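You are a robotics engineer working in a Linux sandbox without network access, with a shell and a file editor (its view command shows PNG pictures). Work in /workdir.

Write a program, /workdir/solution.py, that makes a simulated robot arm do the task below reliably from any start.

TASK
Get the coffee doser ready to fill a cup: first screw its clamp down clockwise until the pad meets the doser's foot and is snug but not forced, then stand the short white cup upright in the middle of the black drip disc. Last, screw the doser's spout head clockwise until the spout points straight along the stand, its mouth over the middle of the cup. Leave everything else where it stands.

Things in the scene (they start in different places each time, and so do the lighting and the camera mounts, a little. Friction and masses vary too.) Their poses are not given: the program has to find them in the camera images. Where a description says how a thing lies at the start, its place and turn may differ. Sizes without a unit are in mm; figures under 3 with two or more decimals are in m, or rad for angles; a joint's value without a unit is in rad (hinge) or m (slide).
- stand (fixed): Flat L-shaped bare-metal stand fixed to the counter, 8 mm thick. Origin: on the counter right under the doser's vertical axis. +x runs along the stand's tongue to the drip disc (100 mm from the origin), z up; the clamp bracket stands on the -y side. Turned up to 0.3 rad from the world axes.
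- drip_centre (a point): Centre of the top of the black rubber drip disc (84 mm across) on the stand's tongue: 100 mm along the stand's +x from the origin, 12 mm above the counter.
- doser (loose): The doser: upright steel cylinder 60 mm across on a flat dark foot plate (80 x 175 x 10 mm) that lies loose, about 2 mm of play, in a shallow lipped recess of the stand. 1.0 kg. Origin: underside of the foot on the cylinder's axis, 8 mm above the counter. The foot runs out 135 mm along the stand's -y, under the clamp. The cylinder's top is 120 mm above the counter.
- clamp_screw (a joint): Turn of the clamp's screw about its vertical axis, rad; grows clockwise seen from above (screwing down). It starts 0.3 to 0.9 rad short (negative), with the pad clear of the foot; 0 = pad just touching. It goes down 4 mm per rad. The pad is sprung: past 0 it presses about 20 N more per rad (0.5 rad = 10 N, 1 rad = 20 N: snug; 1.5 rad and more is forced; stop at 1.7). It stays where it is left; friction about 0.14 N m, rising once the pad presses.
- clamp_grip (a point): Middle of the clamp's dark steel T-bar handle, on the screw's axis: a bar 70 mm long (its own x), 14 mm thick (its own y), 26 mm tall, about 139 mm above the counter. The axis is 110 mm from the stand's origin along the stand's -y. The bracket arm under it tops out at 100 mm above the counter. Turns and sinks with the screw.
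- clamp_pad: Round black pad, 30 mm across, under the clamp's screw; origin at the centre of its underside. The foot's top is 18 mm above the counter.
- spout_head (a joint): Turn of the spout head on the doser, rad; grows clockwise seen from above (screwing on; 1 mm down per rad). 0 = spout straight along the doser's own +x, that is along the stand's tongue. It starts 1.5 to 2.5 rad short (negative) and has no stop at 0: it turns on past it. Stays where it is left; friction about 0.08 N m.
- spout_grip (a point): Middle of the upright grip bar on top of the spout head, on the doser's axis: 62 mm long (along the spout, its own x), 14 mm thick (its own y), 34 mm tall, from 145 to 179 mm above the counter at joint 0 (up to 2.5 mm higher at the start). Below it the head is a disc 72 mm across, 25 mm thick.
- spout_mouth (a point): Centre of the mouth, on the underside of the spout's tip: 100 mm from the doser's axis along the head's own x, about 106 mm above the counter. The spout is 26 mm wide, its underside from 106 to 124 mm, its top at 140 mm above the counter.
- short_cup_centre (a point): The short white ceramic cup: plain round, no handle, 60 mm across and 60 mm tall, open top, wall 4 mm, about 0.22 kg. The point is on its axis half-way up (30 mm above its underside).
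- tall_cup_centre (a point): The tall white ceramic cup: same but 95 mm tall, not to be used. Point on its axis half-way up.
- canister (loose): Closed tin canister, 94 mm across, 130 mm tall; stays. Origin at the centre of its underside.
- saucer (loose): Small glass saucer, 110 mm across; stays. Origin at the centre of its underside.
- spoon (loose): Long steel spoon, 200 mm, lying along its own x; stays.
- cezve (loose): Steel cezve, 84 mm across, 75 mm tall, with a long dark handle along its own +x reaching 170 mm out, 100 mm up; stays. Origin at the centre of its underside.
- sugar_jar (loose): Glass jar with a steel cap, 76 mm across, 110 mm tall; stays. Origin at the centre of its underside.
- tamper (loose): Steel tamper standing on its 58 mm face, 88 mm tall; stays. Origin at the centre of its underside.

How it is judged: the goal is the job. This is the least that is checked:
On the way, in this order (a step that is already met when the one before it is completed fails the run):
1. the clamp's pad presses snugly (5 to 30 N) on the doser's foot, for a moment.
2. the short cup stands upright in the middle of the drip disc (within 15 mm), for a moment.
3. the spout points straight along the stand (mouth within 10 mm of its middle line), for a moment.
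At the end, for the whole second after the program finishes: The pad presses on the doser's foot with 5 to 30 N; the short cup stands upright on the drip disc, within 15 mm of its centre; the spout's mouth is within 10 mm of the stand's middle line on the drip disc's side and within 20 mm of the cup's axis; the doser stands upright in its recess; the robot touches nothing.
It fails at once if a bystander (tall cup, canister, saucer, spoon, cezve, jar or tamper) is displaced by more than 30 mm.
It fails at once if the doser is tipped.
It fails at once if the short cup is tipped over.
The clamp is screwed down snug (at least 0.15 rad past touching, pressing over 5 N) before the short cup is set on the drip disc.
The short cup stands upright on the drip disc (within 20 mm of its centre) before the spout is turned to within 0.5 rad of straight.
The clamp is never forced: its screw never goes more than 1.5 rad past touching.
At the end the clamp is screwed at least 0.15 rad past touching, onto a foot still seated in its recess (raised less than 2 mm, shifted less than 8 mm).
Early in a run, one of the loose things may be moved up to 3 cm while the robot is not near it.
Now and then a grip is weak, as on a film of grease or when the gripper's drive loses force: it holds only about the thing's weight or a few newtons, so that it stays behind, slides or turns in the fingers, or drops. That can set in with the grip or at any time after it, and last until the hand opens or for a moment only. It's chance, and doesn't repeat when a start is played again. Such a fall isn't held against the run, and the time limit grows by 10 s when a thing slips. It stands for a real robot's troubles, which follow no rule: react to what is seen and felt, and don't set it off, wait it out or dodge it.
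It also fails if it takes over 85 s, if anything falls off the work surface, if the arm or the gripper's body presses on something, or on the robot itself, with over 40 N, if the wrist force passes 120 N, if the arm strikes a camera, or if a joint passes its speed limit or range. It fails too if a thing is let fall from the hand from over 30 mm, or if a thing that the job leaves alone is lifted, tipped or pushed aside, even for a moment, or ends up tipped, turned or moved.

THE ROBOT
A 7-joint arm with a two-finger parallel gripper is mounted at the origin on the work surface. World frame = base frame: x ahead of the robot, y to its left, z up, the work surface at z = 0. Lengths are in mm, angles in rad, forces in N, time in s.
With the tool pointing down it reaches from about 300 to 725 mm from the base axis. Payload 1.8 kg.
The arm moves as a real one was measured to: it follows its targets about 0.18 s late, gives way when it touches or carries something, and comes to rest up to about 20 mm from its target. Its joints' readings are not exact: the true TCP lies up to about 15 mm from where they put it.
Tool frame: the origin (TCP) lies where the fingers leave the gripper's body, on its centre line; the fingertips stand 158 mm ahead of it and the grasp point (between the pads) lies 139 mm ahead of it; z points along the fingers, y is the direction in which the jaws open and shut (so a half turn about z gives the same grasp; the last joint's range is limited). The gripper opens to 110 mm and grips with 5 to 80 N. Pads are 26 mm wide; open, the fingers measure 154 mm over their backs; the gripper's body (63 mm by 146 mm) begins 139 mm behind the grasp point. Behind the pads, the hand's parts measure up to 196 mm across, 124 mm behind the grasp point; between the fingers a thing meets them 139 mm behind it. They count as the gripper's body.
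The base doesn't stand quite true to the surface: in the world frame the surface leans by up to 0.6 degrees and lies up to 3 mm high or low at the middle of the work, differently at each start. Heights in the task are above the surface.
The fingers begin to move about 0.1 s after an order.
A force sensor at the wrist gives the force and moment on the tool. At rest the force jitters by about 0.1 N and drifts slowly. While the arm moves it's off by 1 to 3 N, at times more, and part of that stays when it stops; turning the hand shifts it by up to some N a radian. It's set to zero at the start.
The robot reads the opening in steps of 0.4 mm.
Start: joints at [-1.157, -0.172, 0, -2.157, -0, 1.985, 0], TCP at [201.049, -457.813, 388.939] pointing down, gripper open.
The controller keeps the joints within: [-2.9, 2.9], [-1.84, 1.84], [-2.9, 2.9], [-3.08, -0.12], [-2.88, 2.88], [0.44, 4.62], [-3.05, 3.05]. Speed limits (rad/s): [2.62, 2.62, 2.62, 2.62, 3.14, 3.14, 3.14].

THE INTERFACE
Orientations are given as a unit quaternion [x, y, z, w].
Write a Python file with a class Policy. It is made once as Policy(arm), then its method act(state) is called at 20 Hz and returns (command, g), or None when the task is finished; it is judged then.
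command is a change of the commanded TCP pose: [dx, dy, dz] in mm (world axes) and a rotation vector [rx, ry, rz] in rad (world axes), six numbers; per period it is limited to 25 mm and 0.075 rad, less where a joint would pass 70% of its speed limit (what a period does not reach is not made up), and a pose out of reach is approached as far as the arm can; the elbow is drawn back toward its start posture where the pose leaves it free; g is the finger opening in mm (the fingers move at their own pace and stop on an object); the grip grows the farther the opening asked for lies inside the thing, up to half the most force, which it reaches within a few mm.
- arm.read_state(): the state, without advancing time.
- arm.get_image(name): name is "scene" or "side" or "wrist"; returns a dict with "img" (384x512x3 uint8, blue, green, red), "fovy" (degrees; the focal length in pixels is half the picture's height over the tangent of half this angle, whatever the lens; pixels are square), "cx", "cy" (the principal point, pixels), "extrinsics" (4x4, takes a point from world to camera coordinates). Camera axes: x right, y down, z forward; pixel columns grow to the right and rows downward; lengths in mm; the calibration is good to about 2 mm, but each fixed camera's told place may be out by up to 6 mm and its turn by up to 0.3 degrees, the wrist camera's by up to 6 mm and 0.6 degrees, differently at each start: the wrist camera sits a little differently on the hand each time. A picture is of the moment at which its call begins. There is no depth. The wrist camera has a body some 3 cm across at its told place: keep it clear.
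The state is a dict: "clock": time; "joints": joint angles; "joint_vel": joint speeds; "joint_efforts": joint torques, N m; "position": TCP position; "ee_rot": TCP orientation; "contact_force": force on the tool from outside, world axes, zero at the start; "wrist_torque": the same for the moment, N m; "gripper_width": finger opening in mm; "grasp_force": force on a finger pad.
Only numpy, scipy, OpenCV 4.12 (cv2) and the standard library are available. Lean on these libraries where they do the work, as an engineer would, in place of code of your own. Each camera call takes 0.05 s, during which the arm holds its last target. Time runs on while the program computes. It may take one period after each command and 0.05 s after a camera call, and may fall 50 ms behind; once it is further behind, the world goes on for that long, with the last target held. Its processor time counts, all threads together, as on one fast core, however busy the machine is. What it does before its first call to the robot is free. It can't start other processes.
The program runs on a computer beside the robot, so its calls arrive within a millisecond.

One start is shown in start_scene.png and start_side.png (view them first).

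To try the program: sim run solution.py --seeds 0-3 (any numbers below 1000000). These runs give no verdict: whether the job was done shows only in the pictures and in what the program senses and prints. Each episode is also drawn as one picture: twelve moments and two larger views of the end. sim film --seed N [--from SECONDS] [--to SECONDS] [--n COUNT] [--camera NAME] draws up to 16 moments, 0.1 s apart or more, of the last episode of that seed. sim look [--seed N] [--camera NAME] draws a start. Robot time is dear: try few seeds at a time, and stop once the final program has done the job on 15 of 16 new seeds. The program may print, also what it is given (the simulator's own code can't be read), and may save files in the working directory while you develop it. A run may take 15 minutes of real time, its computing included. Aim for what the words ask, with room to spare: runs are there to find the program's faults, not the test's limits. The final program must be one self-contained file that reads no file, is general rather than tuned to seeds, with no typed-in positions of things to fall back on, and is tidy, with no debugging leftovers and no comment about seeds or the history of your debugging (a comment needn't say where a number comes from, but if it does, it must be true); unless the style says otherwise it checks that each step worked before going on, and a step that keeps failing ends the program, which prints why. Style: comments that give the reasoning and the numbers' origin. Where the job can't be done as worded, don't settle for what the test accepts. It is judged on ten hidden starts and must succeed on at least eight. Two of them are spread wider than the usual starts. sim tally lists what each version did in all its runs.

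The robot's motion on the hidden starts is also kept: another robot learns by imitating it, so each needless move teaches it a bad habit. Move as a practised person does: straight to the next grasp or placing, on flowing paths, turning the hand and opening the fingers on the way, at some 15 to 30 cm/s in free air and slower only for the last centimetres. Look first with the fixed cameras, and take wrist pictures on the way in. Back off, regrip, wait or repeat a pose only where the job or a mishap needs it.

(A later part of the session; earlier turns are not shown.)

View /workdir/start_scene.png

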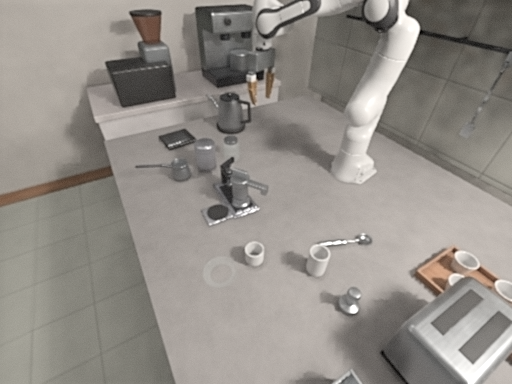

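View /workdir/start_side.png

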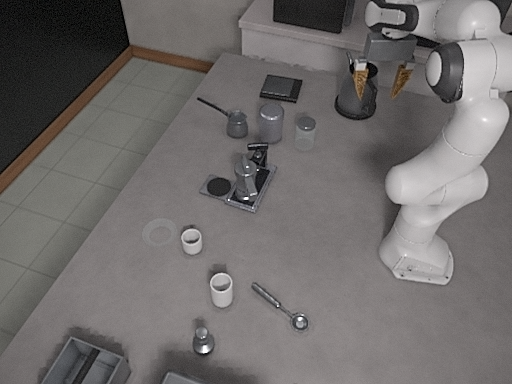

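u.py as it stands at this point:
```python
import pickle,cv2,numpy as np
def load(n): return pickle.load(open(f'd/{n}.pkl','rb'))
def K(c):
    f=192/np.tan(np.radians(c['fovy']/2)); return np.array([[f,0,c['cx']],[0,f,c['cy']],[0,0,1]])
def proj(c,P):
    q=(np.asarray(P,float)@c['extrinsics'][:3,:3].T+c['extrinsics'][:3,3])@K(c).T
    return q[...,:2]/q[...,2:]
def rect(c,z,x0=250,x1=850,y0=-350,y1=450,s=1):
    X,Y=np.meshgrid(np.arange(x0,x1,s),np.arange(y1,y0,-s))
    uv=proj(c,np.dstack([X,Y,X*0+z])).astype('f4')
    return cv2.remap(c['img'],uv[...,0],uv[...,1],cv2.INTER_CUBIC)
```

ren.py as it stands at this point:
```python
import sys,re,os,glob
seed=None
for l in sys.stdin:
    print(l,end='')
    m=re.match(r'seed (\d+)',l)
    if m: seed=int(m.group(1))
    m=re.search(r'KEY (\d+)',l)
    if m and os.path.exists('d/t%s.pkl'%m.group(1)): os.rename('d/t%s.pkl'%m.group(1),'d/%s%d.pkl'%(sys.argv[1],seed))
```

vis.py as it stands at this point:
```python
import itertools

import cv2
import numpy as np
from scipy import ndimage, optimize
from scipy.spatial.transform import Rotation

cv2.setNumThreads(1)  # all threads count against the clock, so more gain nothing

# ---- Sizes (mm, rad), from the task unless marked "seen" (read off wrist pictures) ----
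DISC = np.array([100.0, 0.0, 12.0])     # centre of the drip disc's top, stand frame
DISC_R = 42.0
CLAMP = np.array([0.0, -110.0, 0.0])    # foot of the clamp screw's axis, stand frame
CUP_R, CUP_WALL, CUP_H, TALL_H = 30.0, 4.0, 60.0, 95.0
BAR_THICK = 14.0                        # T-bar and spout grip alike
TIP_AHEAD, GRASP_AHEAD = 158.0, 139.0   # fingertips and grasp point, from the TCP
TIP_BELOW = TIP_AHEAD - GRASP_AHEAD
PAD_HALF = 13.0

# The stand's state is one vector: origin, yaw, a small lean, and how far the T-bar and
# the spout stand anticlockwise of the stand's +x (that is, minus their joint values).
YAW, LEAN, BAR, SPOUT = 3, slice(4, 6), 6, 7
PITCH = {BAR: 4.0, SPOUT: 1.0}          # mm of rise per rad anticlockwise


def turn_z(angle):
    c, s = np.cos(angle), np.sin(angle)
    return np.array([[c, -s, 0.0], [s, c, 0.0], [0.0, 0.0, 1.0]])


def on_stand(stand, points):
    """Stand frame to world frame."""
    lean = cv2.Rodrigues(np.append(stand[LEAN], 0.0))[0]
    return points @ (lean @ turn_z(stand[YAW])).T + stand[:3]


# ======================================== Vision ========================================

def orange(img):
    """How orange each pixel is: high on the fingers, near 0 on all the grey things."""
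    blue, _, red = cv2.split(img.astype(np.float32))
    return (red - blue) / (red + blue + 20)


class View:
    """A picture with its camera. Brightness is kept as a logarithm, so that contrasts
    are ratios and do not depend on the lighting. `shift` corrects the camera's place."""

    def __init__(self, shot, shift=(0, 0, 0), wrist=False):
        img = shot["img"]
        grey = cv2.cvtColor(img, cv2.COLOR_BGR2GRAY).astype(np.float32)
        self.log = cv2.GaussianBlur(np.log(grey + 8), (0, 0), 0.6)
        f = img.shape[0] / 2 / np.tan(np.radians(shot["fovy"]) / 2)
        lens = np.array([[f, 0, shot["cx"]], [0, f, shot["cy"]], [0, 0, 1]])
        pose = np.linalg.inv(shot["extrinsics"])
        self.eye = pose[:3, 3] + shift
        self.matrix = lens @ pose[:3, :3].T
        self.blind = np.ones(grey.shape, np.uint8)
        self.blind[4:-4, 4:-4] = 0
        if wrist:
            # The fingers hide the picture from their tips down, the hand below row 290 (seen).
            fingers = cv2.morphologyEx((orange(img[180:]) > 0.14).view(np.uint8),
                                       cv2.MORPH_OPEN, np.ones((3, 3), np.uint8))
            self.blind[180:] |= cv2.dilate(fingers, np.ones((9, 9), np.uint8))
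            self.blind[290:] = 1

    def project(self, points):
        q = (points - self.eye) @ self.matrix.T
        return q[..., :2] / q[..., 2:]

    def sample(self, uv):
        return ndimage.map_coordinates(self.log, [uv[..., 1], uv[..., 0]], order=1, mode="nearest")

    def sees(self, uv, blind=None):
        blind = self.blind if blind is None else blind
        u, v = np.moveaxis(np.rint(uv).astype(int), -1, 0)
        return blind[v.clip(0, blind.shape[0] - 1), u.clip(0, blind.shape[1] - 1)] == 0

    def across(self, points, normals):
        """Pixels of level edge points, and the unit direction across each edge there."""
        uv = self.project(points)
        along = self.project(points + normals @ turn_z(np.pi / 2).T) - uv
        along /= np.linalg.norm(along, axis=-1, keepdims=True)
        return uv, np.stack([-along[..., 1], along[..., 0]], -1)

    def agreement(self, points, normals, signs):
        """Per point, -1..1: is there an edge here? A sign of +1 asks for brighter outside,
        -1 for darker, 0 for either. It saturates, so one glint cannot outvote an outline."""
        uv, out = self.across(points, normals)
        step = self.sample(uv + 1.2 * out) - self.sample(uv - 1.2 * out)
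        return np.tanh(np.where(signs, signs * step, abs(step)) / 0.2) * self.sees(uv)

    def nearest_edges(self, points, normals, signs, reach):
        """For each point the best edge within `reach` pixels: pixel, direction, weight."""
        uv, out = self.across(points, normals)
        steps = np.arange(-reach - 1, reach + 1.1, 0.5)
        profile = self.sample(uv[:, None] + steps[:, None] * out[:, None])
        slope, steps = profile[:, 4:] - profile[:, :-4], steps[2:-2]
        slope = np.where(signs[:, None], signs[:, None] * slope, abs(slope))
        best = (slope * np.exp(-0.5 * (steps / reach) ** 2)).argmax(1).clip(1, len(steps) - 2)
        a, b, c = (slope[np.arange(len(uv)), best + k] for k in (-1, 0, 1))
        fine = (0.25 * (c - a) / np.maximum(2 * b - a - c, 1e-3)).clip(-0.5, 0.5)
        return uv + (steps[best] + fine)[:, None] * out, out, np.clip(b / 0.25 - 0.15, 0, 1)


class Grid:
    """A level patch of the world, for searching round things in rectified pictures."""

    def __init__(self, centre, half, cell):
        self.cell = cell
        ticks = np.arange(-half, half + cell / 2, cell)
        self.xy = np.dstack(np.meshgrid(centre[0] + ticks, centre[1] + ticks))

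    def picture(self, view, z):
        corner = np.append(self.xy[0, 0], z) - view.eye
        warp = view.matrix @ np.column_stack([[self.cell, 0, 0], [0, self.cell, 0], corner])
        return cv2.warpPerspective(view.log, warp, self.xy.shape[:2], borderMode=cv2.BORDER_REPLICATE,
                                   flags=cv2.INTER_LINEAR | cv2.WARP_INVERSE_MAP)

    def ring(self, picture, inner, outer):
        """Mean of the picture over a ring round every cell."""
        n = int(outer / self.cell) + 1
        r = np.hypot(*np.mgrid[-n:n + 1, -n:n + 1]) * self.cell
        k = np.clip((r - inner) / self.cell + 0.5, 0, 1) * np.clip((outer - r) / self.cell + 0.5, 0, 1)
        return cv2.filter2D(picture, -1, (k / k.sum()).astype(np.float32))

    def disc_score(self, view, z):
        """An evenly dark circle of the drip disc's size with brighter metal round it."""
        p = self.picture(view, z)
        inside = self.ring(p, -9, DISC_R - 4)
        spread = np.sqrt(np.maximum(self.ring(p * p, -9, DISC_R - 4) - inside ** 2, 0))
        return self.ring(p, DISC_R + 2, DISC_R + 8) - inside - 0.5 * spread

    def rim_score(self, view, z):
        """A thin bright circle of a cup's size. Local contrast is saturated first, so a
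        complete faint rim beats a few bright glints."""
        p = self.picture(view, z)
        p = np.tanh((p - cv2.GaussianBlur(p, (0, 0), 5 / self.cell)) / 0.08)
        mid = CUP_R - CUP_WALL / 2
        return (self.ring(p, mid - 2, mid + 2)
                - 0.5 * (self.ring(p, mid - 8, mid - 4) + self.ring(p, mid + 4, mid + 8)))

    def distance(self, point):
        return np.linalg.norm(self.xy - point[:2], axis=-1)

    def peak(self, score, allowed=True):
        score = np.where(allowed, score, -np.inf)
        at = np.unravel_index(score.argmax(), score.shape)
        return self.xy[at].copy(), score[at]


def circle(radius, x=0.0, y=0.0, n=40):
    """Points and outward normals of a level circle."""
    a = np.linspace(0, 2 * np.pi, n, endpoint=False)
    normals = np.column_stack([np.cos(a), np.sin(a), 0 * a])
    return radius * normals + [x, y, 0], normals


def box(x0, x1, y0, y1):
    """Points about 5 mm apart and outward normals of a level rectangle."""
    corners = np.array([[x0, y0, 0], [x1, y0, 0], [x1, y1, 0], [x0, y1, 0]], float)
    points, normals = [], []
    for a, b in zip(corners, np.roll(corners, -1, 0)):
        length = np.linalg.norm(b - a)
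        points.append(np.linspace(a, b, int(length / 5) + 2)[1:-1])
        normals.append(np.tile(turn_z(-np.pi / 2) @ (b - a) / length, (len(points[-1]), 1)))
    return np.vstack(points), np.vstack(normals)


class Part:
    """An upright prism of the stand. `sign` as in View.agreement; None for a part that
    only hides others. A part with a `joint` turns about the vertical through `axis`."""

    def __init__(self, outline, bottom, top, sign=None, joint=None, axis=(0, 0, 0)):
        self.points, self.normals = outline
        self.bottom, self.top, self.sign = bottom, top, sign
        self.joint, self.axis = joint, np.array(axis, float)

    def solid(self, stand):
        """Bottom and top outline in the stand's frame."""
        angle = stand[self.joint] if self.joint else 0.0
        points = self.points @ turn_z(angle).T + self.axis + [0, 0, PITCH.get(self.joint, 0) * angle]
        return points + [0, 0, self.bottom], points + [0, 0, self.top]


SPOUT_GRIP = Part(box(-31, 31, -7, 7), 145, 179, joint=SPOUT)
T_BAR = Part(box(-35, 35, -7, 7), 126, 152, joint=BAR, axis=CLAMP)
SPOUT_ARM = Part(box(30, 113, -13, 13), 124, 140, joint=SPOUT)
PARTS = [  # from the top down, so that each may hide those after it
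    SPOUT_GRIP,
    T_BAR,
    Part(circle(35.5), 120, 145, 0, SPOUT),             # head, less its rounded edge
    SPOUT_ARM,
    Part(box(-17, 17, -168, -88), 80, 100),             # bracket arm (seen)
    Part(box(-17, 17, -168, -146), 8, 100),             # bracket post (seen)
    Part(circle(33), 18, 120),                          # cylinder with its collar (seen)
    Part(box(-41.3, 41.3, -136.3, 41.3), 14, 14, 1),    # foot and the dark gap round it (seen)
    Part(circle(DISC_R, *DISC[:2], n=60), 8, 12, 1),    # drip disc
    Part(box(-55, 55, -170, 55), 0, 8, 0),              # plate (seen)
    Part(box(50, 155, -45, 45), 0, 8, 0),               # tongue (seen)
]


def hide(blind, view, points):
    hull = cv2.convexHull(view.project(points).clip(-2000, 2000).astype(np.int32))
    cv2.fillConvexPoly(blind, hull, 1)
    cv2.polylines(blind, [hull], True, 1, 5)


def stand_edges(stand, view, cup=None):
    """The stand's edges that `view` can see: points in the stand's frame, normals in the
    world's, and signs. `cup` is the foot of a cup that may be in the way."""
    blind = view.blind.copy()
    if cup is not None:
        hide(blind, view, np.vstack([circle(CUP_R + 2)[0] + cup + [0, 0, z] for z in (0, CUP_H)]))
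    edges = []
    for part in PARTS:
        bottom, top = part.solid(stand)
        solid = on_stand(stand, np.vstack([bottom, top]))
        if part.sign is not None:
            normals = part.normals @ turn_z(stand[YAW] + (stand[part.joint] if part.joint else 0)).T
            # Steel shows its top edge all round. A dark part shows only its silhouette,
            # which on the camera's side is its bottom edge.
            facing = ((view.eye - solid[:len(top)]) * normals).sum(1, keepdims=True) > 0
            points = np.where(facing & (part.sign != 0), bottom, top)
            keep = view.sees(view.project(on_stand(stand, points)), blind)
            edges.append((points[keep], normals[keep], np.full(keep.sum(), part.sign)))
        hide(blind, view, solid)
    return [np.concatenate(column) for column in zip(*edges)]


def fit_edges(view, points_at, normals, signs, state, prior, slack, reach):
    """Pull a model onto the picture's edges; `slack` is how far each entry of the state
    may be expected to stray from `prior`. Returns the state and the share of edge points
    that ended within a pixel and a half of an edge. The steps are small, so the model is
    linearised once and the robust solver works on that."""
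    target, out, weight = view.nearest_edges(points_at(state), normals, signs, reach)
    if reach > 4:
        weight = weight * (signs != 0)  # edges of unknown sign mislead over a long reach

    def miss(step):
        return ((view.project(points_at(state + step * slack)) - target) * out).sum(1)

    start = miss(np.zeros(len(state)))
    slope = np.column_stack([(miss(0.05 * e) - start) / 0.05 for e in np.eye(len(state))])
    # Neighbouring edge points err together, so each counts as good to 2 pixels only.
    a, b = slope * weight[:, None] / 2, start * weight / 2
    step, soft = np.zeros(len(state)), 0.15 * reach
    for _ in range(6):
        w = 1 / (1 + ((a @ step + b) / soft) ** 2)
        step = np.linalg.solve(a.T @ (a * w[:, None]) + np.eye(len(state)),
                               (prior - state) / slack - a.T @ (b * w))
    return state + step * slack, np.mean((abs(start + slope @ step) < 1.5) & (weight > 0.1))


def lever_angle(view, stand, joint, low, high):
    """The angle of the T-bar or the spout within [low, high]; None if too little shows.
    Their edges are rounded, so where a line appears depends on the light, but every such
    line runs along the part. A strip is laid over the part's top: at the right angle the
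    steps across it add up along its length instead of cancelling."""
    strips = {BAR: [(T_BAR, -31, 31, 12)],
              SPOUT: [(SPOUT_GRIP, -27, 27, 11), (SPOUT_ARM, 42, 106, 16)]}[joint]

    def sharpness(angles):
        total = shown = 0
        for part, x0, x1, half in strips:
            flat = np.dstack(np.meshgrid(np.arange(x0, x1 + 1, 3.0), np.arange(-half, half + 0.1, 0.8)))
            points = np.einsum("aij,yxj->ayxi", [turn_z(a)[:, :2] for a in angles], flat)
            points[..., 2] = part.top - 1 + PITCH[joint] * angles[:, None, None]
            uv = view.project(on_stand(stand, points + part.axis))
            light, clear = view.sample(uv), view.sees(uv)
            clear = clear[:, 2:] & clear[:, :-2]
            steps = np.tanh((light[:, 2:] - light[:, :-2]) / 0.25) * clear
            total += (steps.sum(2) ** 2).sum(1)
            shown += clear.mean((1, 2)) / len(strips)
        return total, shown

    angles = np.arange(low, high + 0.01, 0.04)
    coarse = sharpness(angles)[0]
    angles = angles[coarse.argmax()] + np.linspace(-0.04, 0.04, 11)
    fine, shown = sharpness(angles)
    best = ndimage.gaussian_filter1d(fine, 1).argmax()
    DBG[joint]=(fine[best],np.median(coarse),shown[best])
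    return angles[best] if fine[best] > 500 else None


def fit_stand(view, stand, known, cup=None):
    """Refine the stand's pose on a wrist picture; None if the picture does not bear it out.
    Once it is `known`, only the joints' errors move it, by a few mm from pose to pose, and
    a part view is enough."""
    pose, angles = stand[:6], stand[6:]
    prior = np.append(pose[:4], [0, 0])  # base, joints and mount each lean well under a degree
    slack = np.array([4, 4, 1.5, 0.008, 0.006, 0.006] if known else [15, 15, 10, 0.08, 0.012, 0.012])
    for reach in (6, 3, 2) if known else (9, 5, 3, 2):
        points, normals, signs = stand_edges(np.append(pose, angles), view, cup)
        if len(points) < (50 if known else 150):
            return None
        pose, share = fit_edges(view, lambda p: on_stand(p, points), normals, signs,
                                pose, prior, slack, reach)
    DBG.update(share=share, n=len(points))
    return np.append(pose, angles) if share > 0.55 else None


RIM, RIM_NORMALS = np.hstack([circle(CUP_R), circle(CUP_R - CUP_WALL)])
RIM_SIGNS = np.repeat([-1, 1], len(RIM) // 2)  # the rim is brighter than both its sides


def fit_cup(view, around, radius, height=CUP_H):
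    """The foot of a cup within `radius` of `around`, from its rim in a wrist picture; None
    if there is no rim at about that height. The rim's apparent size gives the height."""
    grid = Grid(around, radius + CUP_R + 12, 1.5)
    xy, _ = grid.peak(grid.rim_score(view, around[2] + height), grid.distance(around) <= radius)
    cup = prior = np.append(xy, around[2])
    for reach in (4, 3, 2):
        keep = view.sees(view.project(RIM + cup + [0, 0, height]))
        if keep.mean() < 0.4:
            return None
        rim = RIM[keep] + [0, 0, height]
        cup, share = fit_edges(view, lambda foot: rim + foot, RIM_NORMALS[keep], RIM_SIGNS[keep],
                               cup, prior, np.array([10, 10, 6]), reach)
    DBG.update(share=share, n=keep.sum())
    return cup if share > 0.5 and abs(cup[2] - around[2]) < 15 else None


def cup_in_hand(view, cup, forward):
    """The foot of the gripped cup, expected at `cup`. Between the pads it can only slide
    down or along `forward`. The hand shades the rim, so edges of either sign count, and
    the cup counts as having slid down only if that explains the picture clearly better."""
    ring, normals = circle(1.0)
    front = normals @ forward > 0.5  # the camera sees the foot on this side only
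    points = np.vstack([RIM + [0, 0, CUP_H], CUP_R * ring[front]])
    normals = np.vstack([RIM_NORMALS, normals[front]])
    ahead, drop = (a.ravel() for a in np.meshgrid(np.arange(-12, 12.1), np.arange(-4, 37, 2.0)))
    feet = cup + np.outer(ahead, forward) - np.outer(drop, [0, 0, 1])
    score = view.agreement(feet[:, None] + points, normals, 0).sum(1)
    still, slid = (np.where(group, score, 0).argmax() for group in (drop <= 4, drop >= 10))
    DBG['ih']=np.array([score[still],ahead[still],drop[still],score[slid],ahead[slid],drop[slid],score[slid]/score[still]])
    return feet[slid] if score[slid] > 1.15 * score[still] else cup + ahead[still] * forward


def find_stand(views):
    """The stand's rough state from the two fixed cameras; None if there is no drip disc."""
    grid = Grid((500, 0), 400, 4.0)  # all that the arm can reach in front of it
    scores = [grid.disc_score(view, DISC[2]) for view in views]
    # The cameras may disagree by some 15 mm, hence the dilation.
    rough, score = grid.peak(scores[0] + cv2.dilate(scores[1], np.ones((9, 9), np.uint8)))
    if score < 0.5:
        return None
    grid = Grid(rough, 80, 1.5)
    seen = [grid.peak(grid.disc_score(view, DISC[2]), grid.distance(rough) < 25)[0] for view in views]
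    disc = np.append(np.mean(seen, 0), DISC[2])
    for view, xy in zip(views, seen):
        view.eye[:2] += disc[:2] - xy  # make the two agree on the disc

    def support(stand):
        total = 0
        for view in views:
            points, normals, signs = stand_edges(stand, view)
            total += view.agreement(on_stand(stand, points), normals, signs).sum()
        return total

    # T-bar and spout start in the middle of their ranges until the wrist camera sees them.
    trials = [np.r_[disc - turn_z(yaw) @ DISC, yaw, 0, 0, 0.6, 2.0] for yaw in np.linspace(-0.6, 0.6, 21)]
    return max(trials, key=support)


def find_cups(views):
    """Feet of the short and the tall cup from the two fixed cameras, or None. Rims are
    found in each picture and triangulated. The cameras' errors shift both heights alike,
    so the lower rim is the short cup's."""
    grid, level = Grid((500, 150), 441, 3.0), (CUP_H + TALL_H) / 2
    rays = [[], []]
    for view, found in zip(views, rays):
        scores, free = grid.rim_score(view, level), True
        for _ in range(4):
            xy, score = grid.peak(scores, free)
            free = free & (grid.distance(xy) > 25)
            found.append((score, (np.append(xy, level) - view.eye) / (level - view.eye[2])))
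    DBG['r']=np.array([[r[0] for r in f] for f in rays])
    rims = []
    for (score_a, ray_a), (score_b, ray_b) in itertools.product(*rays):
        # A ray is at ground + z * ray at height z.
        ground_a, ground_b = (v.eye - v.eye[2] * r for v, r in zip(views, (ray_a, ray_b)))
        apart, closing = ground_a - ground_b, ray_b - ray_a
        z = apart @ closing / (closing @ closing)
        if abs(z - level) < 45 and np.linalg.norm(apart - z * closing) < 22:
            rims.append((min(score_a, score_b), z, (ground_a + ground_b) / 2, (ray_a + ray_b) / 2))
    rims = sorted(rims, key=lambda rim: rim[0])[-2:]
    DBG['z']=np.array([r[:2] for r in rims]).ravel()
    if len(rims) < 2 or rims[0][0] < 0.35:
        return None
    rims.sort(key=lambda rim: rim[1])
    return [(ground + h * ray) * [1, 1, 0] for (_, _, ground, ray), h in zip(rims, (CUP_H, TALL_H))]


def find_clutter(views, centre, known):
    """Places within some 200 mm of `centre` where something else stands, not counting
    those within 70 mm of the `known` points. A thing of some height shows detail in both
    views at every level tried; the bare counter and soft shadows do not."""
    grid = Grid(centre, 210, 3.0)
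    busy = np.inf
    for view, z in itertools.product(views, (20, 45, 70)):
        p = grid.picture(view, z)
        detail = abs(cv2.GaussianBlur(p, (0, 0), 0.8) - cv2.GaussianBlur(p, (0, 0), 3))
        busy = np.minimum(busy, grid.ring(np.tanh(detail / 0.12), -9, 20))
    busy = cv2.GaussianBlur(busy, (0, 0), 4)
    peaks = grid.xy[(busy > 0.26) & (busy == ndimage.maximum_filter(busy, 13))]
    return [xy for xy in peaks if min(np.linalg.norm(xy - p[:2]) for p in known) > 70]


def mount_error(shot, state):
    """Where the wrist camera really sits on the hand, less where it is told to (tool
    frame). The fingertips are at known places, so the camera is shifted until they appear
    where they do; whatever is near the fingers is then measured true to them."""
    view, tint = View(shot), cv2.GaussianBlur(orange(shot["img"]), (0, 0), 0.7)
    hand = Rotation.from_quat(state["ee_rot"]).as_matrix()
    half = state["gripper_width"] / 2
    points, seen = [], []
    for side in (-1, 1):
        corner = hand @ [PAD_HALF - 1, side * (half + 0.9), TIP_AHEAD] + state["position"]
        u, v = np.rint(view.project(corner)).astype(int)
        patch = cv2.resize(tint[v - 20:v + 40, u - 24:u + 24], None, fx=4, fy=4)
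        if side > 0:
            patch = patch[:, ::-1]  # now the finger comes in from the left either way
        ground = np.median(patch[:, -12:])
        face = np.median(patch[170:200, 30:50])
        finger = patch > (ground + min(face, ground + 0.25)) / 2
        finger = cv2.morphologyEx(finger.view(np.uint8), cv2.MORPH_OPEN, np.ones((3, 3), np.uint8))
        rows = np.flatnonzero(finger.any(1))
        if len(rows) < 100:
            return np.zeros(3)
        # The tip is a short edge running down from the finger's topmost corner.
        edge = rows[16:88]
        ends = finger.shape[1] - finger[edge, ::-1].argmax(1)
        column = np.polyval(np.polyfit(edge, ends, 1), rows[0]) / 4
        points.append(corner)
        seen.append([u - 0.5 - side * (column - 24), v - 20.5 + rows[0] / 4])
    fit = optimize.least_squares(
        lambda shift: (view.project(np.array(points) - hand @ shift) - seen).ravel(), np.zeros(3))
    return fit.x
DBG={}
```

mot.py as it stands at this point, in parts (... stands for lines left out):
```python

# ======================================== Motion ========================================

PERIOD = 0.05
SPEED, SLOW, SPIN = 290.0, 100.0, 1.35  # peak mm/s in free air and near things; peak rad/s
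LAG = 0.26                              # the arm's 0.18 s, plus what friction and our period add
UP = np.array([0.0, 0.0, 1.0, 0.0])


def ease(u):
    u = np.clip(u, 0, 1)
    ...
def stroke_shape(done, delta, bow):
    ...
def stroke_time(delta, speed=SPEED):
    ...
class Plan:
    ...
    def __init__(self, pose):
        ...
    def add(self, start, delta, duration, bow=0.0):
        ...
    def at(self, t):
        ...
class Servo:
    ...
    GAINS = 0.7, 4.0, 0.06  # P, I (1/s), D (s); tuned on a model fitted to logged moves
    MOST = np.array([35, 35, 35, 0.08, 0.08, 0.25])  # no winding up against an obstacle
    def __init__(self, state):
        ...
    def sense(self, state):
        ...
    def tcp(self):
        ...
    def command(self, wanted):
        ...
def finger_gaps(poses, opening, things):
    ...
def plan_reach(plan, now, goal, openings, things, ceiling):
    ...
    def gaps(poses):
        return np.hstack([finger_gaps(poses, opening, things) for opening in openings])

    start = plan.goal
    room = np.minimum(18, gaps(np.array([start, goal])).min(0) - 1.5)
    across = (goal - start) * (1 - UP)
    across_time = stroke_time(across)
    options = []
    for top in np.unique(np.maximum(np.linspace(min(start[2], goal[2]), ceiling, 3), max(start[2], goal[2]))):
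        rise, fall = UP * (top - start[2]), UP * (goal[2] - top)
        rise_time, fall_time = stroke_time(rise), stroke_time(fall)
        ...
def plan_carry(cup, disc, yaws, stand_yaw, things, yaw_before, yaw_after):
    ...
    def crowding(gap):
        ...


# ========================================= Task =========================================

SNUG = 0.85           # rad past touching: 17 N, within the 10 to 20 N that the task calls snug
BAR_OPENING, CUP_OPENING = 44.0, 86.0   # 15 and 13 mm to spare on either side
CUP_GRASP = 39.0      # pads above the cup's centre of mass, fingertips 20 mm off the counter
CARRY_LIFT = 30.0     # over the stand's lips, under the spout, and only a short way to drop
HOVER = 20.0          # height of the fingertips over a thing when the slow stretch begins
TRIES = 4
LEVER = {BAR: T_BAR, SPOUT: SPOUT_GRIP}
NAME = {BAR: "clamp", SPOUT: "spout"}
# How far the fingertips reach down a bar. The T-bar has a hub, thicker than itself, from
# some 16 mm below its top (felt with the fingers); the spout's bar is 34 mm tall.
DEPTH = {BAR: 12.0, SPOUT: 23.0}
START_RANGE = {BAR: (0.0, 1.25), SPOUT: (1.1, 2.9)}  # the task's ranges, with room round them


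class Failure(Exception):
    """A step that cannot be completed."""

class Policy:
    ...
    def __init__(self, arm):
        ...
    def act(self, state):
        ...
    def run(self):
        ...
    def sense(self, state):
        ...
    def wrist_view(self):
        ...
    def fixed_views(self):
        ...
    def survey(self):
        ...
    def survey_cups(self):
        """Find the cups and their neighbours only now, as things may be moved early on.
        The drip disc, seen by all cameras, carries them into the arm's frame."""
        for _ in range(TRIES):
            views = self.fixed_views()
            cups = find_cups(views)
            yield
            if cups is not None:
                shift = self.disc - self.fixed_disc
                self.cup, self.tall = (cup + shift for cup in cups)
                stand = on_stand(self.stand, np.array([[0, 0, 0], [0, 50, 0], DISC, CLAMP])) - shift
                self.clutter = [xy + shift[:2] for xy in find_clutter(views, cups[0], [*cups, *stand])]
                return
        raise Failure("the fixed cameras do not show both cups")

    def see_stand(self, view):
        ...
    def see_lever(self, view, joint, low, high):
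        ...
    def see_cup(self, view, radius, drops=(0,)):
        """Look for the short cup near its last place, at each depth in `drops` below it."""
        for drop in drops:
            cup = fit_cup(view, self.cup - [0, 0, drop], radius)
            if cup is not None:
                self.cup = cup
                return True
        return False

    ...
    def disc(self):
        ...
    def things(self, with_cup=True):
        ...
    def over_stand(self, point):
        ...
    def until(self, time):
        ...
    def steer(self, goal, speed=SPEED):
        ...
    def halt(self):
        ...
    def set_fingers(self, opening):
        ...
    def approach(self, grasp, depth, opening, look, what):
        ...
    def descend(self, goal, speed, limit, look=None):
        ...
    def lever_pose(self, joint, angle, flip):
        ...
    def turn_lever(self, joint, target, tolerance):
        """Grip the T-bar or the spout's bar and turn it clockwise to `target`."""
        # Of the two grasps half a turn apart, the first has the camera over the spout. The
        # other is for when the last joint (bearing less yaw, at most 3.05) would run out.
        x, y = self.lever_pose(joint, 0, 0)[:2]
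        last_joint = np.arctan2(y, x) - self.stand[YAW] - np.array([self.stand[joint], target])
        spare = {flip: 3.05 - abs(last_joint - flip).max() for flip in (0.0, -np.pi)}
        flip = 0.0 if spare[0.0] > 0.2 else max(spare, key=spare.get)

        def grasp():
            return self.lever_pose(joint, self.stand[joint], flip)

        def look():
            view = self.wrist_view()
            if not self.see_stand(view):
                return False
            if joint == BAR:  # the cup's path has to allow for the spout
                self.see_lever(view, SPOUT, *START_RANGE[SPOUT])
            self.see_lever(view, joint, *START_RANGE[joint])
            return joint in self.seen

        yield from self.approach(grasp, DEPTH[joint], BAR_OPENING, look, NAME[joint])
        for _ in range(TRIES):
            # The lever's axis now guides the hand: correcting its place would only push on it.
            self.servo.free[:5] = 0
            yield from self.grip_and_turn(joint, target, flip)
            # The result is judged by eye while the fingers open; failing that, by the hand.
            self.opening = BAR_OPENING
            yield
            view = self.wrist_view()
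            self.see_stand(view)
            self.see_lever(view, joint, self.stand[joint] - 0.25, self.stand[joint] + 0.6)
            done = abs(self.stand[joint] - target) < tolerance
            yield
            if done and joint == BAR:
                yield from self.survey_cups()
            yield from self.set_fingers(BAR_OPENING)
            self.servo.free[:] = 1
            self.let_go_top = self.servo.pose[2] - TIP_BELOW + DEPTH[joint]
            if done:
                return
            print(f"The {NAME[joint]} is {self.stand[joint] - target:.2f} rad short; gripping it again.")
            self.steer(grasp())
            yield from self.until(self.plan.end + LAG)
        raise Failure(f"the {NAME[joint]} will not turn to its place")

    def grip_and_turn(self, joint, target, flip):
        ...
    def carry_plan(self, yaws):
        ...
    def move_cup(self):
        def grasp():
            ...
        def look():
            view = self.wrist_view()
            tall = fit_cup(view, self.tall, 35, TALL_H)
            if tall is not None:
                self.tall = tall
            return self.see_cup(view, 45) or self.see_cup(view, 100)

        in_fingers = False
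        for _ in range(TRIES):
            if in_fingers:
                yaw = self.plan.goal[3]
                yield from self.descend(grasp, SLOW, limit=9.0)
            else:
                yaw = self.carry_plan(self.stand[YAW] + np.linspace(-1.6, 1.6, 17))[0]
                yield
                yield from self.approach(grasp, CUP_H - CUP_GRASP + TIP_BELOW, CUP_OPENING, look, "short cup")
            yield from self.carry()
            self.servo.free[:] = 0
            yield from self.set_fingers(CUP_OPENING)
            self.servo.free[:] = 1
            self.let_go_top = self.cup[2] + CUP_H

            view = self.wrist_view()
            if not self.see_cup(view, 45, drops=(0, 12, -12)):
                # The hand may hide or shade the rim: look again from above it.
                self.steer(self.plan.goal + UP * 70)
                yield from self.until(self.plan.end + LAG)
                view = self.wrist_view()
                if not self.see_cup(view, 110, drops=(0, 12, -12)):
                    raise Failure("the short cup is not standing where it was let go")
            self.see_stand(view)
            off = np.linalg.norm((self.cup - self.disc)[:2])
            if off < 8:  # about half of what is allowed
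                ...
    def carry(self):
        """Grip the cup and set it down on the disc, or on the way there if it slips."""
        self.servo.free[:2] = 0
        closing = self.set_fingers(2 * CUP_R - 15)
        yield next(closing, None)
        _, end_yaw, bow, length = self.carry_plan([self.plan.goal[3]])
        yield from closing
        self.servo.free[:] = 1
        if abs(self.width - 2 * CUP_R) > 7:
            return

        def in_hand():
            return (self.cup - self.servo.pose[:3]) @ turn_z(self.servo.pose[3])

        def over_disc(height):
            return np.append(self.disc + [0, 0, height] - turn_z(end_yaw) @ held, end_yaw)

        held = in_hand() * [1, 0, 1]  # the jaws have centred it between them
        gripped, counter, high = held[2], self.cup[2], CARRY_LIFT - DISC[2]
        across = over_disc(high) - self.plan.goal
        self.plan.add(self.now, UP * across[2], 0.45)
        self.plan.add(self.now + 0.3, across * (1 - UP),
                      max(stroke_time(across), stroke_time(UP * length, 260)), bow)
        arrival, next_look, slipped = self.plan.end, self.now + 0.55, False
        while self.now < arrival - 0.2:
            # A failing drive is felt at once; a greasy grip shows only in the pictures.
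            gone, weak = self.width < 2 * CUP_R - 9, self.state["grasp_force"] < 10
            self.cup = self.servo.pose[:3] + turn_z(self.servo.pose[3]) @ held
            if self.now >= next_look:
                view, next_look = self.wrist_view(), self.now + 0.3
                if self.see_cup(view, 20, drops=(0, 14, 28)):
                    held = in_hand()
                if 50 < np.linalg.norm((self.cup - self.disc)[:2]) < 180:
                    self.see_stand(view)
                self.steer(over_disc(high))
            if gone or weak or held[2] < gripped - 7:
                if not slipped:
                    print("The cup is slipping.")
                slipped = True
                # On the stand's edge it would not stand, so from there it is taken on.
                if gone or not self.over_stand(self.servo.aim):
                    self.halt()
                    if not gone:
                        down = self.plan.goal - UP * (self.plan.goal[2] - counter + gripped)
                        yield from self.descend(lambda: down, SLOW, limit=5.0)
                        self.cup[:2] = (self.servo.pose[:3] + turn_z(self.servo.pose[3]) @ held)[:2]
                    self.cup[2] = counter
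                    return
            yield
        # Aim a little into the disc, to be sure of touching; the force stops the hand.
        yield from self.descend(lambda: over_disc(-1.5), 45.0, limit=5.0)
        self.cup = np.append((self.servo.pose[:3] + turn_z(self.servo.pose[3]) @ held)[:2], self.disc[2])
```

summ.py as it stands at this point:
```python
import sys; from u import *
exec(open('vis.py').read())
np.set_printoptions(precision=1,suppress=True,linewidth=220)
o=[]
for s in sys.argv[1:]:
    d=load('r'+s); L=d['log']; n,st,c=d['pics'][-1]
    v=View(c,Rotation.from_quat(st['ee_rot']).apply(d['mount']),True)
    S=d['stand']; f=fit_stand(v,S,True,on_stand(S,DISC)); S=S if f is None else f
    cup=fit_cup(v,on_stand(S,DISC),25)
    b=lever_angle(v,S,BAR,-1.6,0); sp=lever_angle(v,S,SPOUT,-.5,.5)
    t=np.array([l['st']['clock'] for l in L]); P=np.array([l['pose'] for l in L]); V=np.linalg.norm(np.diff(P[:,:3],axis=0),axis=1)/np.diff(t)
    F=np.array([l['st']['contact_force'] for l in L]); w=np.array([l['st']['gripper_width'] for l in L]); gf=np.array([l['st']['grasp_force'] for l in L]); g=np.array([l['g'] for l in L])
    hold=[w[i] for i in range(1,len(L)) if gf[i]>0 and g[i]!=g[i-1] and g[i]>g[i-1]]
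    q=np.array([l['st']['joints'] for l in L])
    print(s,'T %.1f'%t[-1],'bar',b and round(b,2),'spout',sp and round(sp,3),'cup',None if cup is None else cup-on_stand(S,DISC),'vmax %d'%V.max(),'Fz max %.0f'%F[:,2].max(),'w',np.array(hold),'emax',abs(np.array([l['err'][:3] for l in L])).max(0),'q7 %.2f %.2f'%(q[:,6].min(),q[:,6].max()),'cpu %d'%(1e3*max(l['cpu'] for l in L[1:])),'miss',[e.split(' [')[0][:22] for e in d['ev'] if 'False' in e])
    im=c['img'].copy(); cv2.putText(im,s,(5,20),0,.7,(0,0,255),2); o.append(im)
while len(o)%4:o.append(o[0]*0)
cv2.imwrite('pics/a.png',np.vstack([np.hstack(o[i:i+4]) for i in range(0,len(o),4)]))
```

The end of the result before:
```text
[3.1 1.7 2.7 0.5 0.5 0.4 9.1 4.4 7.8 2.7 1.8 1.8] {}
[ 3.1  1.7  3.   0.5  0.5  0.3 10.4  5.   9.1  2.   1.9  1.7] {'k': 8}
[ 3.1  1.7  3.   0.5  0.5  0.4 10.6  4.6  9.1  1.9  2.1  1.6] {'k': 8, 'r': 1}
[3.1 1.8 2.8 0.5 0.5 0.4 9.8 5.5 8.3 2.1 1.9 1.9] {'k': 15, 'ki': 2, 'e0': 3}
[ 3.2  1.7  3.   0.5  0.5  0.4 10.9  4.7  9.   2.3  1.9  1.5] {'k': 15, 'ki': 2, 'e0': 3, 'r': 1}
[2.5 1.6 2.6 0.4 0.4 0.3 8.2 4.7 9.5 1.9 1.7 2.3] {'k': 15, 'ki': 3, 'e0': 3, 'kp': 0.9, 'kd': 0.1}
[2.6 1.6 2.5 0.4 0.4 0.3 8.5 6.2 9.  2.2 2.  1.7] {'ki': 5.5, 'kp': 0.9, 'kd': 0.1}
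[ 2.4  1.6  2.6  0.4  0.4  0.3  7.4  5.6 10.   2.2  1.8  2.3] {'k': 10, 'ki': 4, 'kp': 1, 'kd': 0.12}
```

```bash
cd /workdir; python3 - <<'E'
s=open('vis.py').read()
s=s.replace('np.arange(-4, 37, 2.0)','np.arange(-8, 39, 2.0)').replace('drop >= 10','drop >= 12').replace('> 1.15 * score','> 1.12 * score')
open('vis.py','w').write(s)
s=open('mot.py').read()
def rep(a,b):
    global s
    assert a in s,a
    s=s.replace(a,b)
rep("""                if self.see_cup(view, 20, drops=(0, 14, 28)):
                    held = in_hand()
""","""                self.cup = cup_in_hand(view, expected(), turn_z(self.servo.pose[3])[:, 0])
                held = in_hand()
""")
rep("""            self.cup = self.servo.pose[:3] + turn_z(self.servo.pose[3]) @ held
""","""            self.cup = expected()
""")
rep("""        def over_disc(height):""","""        def expected():
            return self.servo.pose[:3] + turn_z(self.servo.pose[3]) @ held

        def over_disc(height):""")
rep("self.cup[:2] = (self.servo.pose[:3] + turn_z(self.servo.pose[3]) @ held)[:2]","self.cup = expected()")
rep("np.append((self.servo.pose[:3] + turn_z(self.servo.pose[3]) @ held)[:2], self.disc[2])","np.append(expected()[:2], self.disc[2])")
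rep("""            # The result is judged by eye while the fingers open; failing that, by the hand.
            self.opening = BAR_OPENING
            yield
            view = self.wrist_view()
            self.see_stand(view)
            self.see_lever(view, joint, self.stand[joint] - 0.25, self.stand[joint] + 0.6)
            done = abs(self.stand[joint] - target) < tolerance
            yield
            if done and joint == BAR:
                yield from self.survey_cups()
            yield from self.set_fingers(BAR_OPENING)
            self.servo.free[:] = 1
            self.let_go_top = self.servo.pose[2] - TIP_BELOW + DEPTH[joint]
            if done:
                return
""","""            self.opening = BAR_OPENING
            yield
            if joint == BAR:  # while the fingers open
                yield from self.survey_cups()
            yield from self.set_fingers(BAR_OPENING)
            self.servo.free[:] = 1
            self.let_go_top = self.servo.pose[2] - TIP_BELOW + DEPTH[joint]
            # The result is judged by eye; if the lever does not show, by how far the hand turned.
            view = self.wrist_view()
            self.see_stand(view)
            self.see_lever(view, joint, self.stand[joint] - 0.25, self.stand[joint] + 0.6)
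            if abs(self.stand[joint] - target) < tolerance:
                return
""")
rep("""                stand = on_stand(self.stand, np.array([[0, 0, 0], [0, 50, 0], DISC, CLAMP])) - shift
                self.clutter = [xy + shift[:2] for xy in find_clutter(views, cups[0], [*cups, *stand])]
""","""                places = [np.append(xy, 0) + shift for xy in find_clutter(views, cups[0], cups)]
                self.clutter = [place[:2] for place in places if not self.over_stand(place)]
""")
rep("CARRY_LIFT = 30.0","CARRY_LIFT = 33.0")
rep("if off < 8:  # about half of what is allowed","if off < 9:  # 15 mm are allowed, and the pictures are good to some 3 mm")
rep("stroke_time(rise), stroke_time(fall)","stroke_time(rise, CLIMB), stroke_time(fall, CLIMB)")
rep("SPEED, SLOW, SPIN = 290.0, 100.0, 1.35  # peak mm/s in free air and near things; peak rad/s","SPEED, CLIMB, SLOW = 290.0, 250.0, 100.0  # peak mm/s: across, up or down, and near things\nSPIN = 1.35                             # peak rad/s; the interface allows 1.5")
open('mot.py','w').write(s)
E
cat > inj.py <<'E'

# fault injection for testing only: loosen the fingers behind the policy's back
def _hook(s,r):
    c,g=r
    if not hasattr(s,'ph'):
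        s.ph={}; s.mode=MODES[int(abs(s.arm.pics[1][2]['extrinsics'][0,3])*1e4)]; print('mode',s.mode)
    ph=s.ph
    kind='cup' if g==45 else ('spout' if s.tall is not None and 'cup' in ph else 'bar') if g==0 else None
    if kind and kind not in ph: ph[kind]=s.now
    for k,t0,dur,w in s.mode:
        if kind==k and not ph.get(k+'end') and s.now>ph[k]+t0:
            ph[k+'on']=1
            if s.now<ph[k]+t0+dur: g=w
        elif ph.get(k+'on') and kind!=k: ph[k+'end']=1
    return c,g
Policy.hook=_hook
_sense=_Base.sense
def _s(s,st):
    st=dict(st)
    if getattr(s,'mode',None) and s.mode[0][3]==61.5 and s.opening==45 and st['gripper_width']<64: st['grasp_force']=40.
    _sense(s,st)
Policy.sense=_s
E
python3 - <<'E'
from u import *
k=lambda s:int(abs(load(f'g{s}')['scene']['extrinsics'][0,3])*1e4)
M={k(3):[('cup',1.3,9,61.5),('bar',.9,9,22),('spout',1.2,9,22)],k(7):[('cup',0.4,9,61.5),('bar',0.0,.9,22)],k(13):[('cup',1.45,9,61),('spout',1.8,.3,20)],k(19):[('cup',1.0,0.1,61.5)]}
open('modes.py','w').write('MODES=%r\n'%M)
E
cat head.py vis.py mot.py dbg.py modes.py inj.py > devi.py; sim run devi.py --seeds 3,7,13,19 | python3 ren.py r; python3 summ.py 3 7 13 19
```

View /workdir/pics/a.png

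```text
seed 3: ran (29.05 s)
  peaks (forces smoothed over 0.04 s; joint_speed as a share of its limit): {'wrist_N': 8.04, 'joint_speed': 0.46}
  printed:
    mode [('cup', 1.3, 9, 61.5), ('bar', 0.9, 9, 22), ('spout', 1.2, 9, 22)]
    The clamp is 0.75 rad short; gripping it again.
    The cup is slipping.
    The cup stands 346 mm from the middle of the disc; gripping it again.
    The spout is 1.87 rad short; gripping it again.
    Done: clamp snug, cup on the drip disc, spout over the cup.
    KEY 4379803 t=27.6
seed 7: ran (23.15 s)
  peaks (forces smoothed over 0.04 s; joint_speed as a share of its limit): {'wrist_N': 9.13, 'joint_speed': 0.45}
  printed:
    mode [('cup', 0.4, 9, 61.5), ('bar', 0.0, 0.9, 22)]
    The cup is slipping.
    The cup stands 394 mm from the middle of the disc; gripping it again.
    Done: clamp snug, cup on the drip disc, spout over the cup.
    KEY 4373615 t=21.7
seed 13: ran (22.05 s)
  peaks (forces smoothed over 0.04 s; joint_speed as a share of its limit): {'wrist_N': 8.45, 'joint_speed': 0.44}
  printed:
    mode [('cup', 1.45, 9, 61), ('spout', 1.8, 0.3, 20)]
    The cup is slipping.
    The cup stands 152 mm from the middle of the disc; gripping it again.
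    The spout is 0.13 rad short; gripping it again.
    Done: clamp snug, cup on the drip disc, spout over the cup.
    KEY 4003147 t=20.6
seed 19: ran (19.15 s)
  peaks (forces smoothed over 0.04 s; joint_speed as a share of its limit): {'wrist_N': 9.67, 'joint_speed': 0.45}
  printed:
    mode [('cup', 1.0, 0.1, 61.5)]
    Done: clamp snug, cup on the drip disc, spout over the cup.
    KEY 4179713 t=17.7
seed 3 drawn, picture: /workdir/pics/film_41_3.png
seed 7 drawn, picture: /workdir/pics/film_41_7.png
seed 13 drawn, picture: /workdir/pics/film_41_13.png
seed 19 drawn, picture: /workdir/pics/film_41_19.png
4 run
3 T 27.6 bar -0.81 spout 0.004 cup [2.4 1.9 1.8] vmax 312 Fz max 6 w [18.5 22.3 11.7 57.5 61.6 57.5 11.7 12.1] emax [13.2  9.  12.7] q7 -2.61 0.47 cpu 85 miss ['13.60 stand False']
7 T 21.6 bar -0.79 spout 0.012 cup [2.3 1.4 0.6] vmax 312 Fz max 5 w [11.7 58.2 61.6 57.8 11.7] emax [10.2  7.3  9.1] q7 -1.99 0.73 cpu 87 miss ['6.90 cup False', '6.90 cup False', '10.25 stand False']
13 T 20.6 bar -0.78 spout -0.012 cup [-1.1 -0.   4.2] vmax 362 Fz max 6 w [18.5 57.5 60.9 57.5 12.1 12.1] emax [ 7.6 13.6  8.6] q7 -1.29 0.85 cpu 85 miss ['14.40   lever spout Fa']
19 T 17.6 bar -0.83 spout 0.004 cup [-2.1 -4.   1.8] vmax 367 Fz max 3 w [11.7 57.8 56.3 11.3] emax [ 9.6  4.5 11.2] q7 -1.24 1.55 cpu 84 miss ['2.10   lever spout Fal', '12.85   lever spout Fa']
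```

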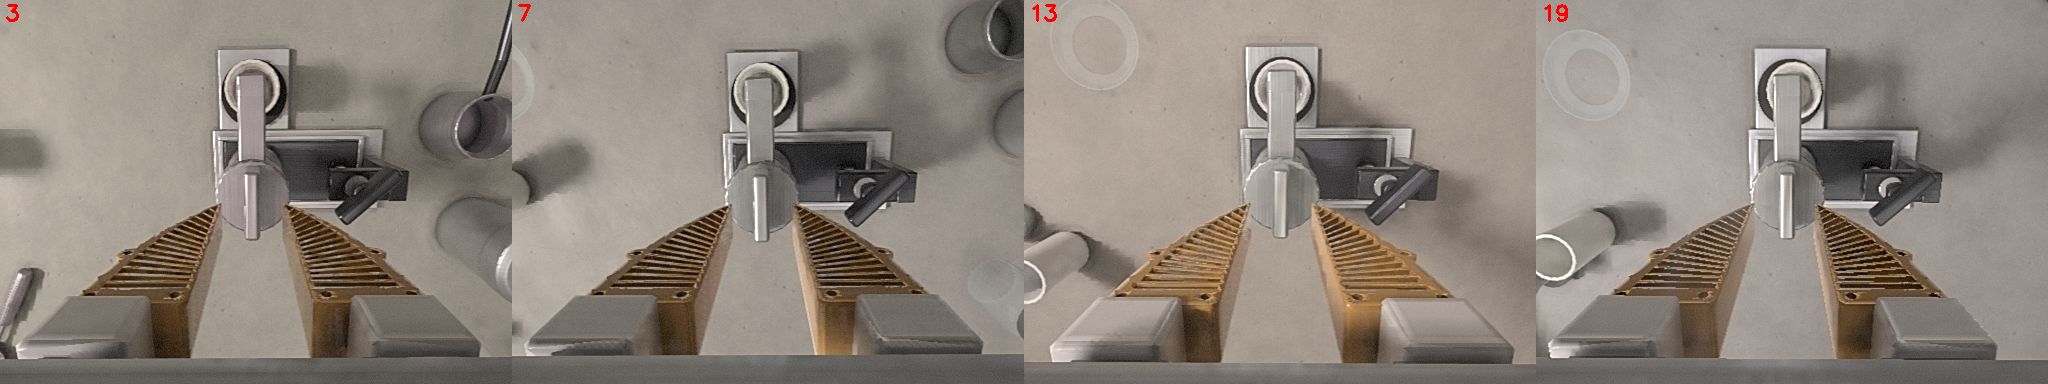

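```bash
cd /workdir; python3 - <<'E'
def rep(a,b):
    global s
    assert a in s,a
    s=s.replace(a,b)
s=open('vis.py').read()
rep("""            fingers = cv2.morphologyEx((orange(img[180:]) > 0.14).view(np.uint8),
                                       cv2.MORPH_OPEN, np.ones((3, 3), np.uint8))
""","""            fingers = orange(img[180:]) > np.median(orange(img[:180:6, ::6])) + 0.09
            fingers = cv2.morphologyEx(fingers.view(np.uint8), cv2.MORPH_OPEN, np.ones((3, 3), np.uint8))
""")
rep("def fit_cup(view, around, radius, height=CUP_H):","def fit_cup(view, around, radius, height, other):")
rep('''if there is no rim at about that height. The rim's apparent size gives the height."""''','''if there is no rim at about that height (its apparent size gives the height). `other`
    is the foot of the other cup, which must not be taken for it."""''')
rep("""    xy, _ = grid.peak(grid.rim_score(view, around[2] + height), grid.distance(around) <= radius)
""","""    allowed = (grid.distance(around) <= radius) & (grid.distance(other) > 50)
    xy, _ = grid.peak(grid.rim_score(view, around[2] + height), allowed)
""")
rep("share > 0.5 and abs","share > 0.6 and abs")
rep("    return fit.x\n","    return fit.x if abs(fit.x).max() < 10 else np.zeros(3)  # it is out by 6 mm and 0.6 degrees at most\n")
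open('vis.py','w').write(s)
s=open('mot.py').read()
rep("fit_cup(view, self.cup - [0, 0, drop], radius)","fit_cup(view, self.cup - [0, 0, drop], radius, CUP_H, self.tall)")
rep("fit_cup(view, self.tall, 35, TALL_H)","fit_cup(view, self.tall, 35, TALL_H, self.cup)")
rep("return self.see_cup(view, 45) or self.see_cup(view, 100)","return self.see_cup(view, 45 if self.now < self.plan.end + LAG else 100)")
rep("BAR: 12.0, SPOUT","BAR: 10.5, SPOUT")
rep("""            if self.now >= next_look:
                view, next_look = self.wrist_view(), self.now + 0.3
""","""            if self.now >= next_look or weak:
                view, next_look = self.wrist_view(), self.now + 0.3
""")
rep("""                # On the stand's edge it would not stand, so from there it is taken on.
                if gone or not self.over_stand(self.servo.aim):
""","""                # On the stand's edge it would stand askew, so from there it is taken on
                # to the disc, unless it hangs so low that it would be dragged.
                if gone or self.cup[2] < self.disc[2] + 4 or not self.over_stand(self.servo.aim):
""")
open('mot.py','w').write(s)
s=open('summ.py').read()
rep("fit_cup(v,on_stand(S,DISC),25)","fit_cup(v,on_stand(S,DISC),25,60,np.zeros(3))")
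open('summ.py','w').write(s)
s=open('inj.py').read()
rep("s.now>ph[k]+t0:","(ph.get(k+'on') or np.linalg.norm(s.servo.pose[:2]-s.disc[:2])<t0 if t0>10 else s.now>ph[k]+t0):")
open('inj.py','w').write(s)
from u import *
k=lambda s:int(abs(load(f'g{s}')['scene']['extrinsics'][0,3])*1e4)
M={k(14):[('cup',125,9,61.5)],k(8):[('cup',160,9,61.5)],k(21):[('cup',100,9,61)],k(16):[('cup',140,9,61)]}
open('modes.py','w').write('MODES=%r\n'%M)
E
cat head.py vis.py mot.py dbg.py modes.py inj.py | sed 's/flip = 0.0 if spare\[0.0\] > 0.2 else/flip = -np.pi if joint==SPOUT and spare[-np.pi]>.15 else 0.0 if spare[0.0] > 0.2 else/' > devi.py; sim run devi.py --seeds 8,14,16,21 | python3 ren.py r; python3 summ.py 8 14 16 21
```

View /workdir/pics/a.png

```text
seed 8: ran (12.7 s)
  peaks (forces smoothed over 0.04 s; joint_speed as a share of its limit): {'wrist_N': 16.82, 'joint_speed': 0.43}
  printed:
    mode [('cup', 160, 9, 61.5)]
    Stopping: the short cup is not standing where it was let go
    KEY 4176778 t=11.2
seed 14: ran (22.0 s)
  peaks (forces smoothed over 0.04 s; joint_speed as a share of its limit): {'wrist_N': 11.61, 'joint_speed': 0.43}
  printed:
    mode [('cup', 125, 9, 61.5)]
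    The cup is slipping.
    The cup stands 38 mm from the middle of the disc; gripping it again.
    Done: clamp snug, cup on the drip disc, spout over the cup.
    KEY 4441637 t=20.6
seed 16: ran (22.45 s)
  peaks (forces smoothed over 0.04 s; joint_speed as a share of its limit): {'wrist_N': 8.63, 'joint_speed': 0.45}
  printed:
    mode [('cup', 140, 9, 61)]
    The cup is slipping.
    The cup stands 78 mm from the middle of the disc; gripping it again.
    Done: clamp snug, cup on the drip disc, spout over the cup.
    KEY 4405915 t=21.0
seed 21: ran (19.65 s)
  peaks (forces smoothed over 0.04 s; joint_speed as a share of its limit): {'wrist_N': 12.01, 'joint_speed': 0.45}
  printed:
    mode [('cup', 100, 9, 61)]
    The cup is slipping.
    Done: clamp snug, cup on the drip disc, spout over the cup.
    KEY 4182416 t=18.2
seed 8 drawn, picture: /workdir/pics/film_45_8.png
seed 14 drawn, picture: /workdir/pics/film_45_14.png
seed 16 drawn, picture: /workdir/pics/film_45_16.png
seed 21 drawn, picture: /workdir/pics/film_45_21.png
4 run
8 T 11.2 bar None spout None cup None vmax 356 Fz max 16 w [19.7 58.2 61.6] emax [ 8.  14.8 24.7] q7 -1.12 0.59 cpu 109 miss ['10.30 cup False', '11.20 cup False']
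14 T 20.5 bar -0.75 spout 0.012 cup [-2.4  2.8  0.4] vmax 311 Fz max 16 w [18.1 56.7 61.6 56.7 12.1] emax [ 8.6 10.6 11.1] q7 -1.27 2.66 cpu 95 miss ['15.30   lever spout Fa', '15.75   lever spout Fa']
16 T 20.9 bar -0.76 spout 0.004 cup [-1.8  1.9  2.9] vmax 373 Fz max 5 w [19.7 57.5 60.9 57.8 12.1] emax [ 7.3 20.8 16.3] q7 -1.55 0.82 cpu 101 miss ['10.25 cup False', '15.95   lever spout Fa']
21 T 18.1 bar -0.83 spout 0.012 cup [0.5 2.1 3.5] vmax 334 Fz max 4 w [11.7 57.8 60.9 12.1] emax [10.   8.8 10.4] q7 -1.66 0.86 cpu 98 miss ['6.50 cup False', '13.10   lever spout Fa']
```

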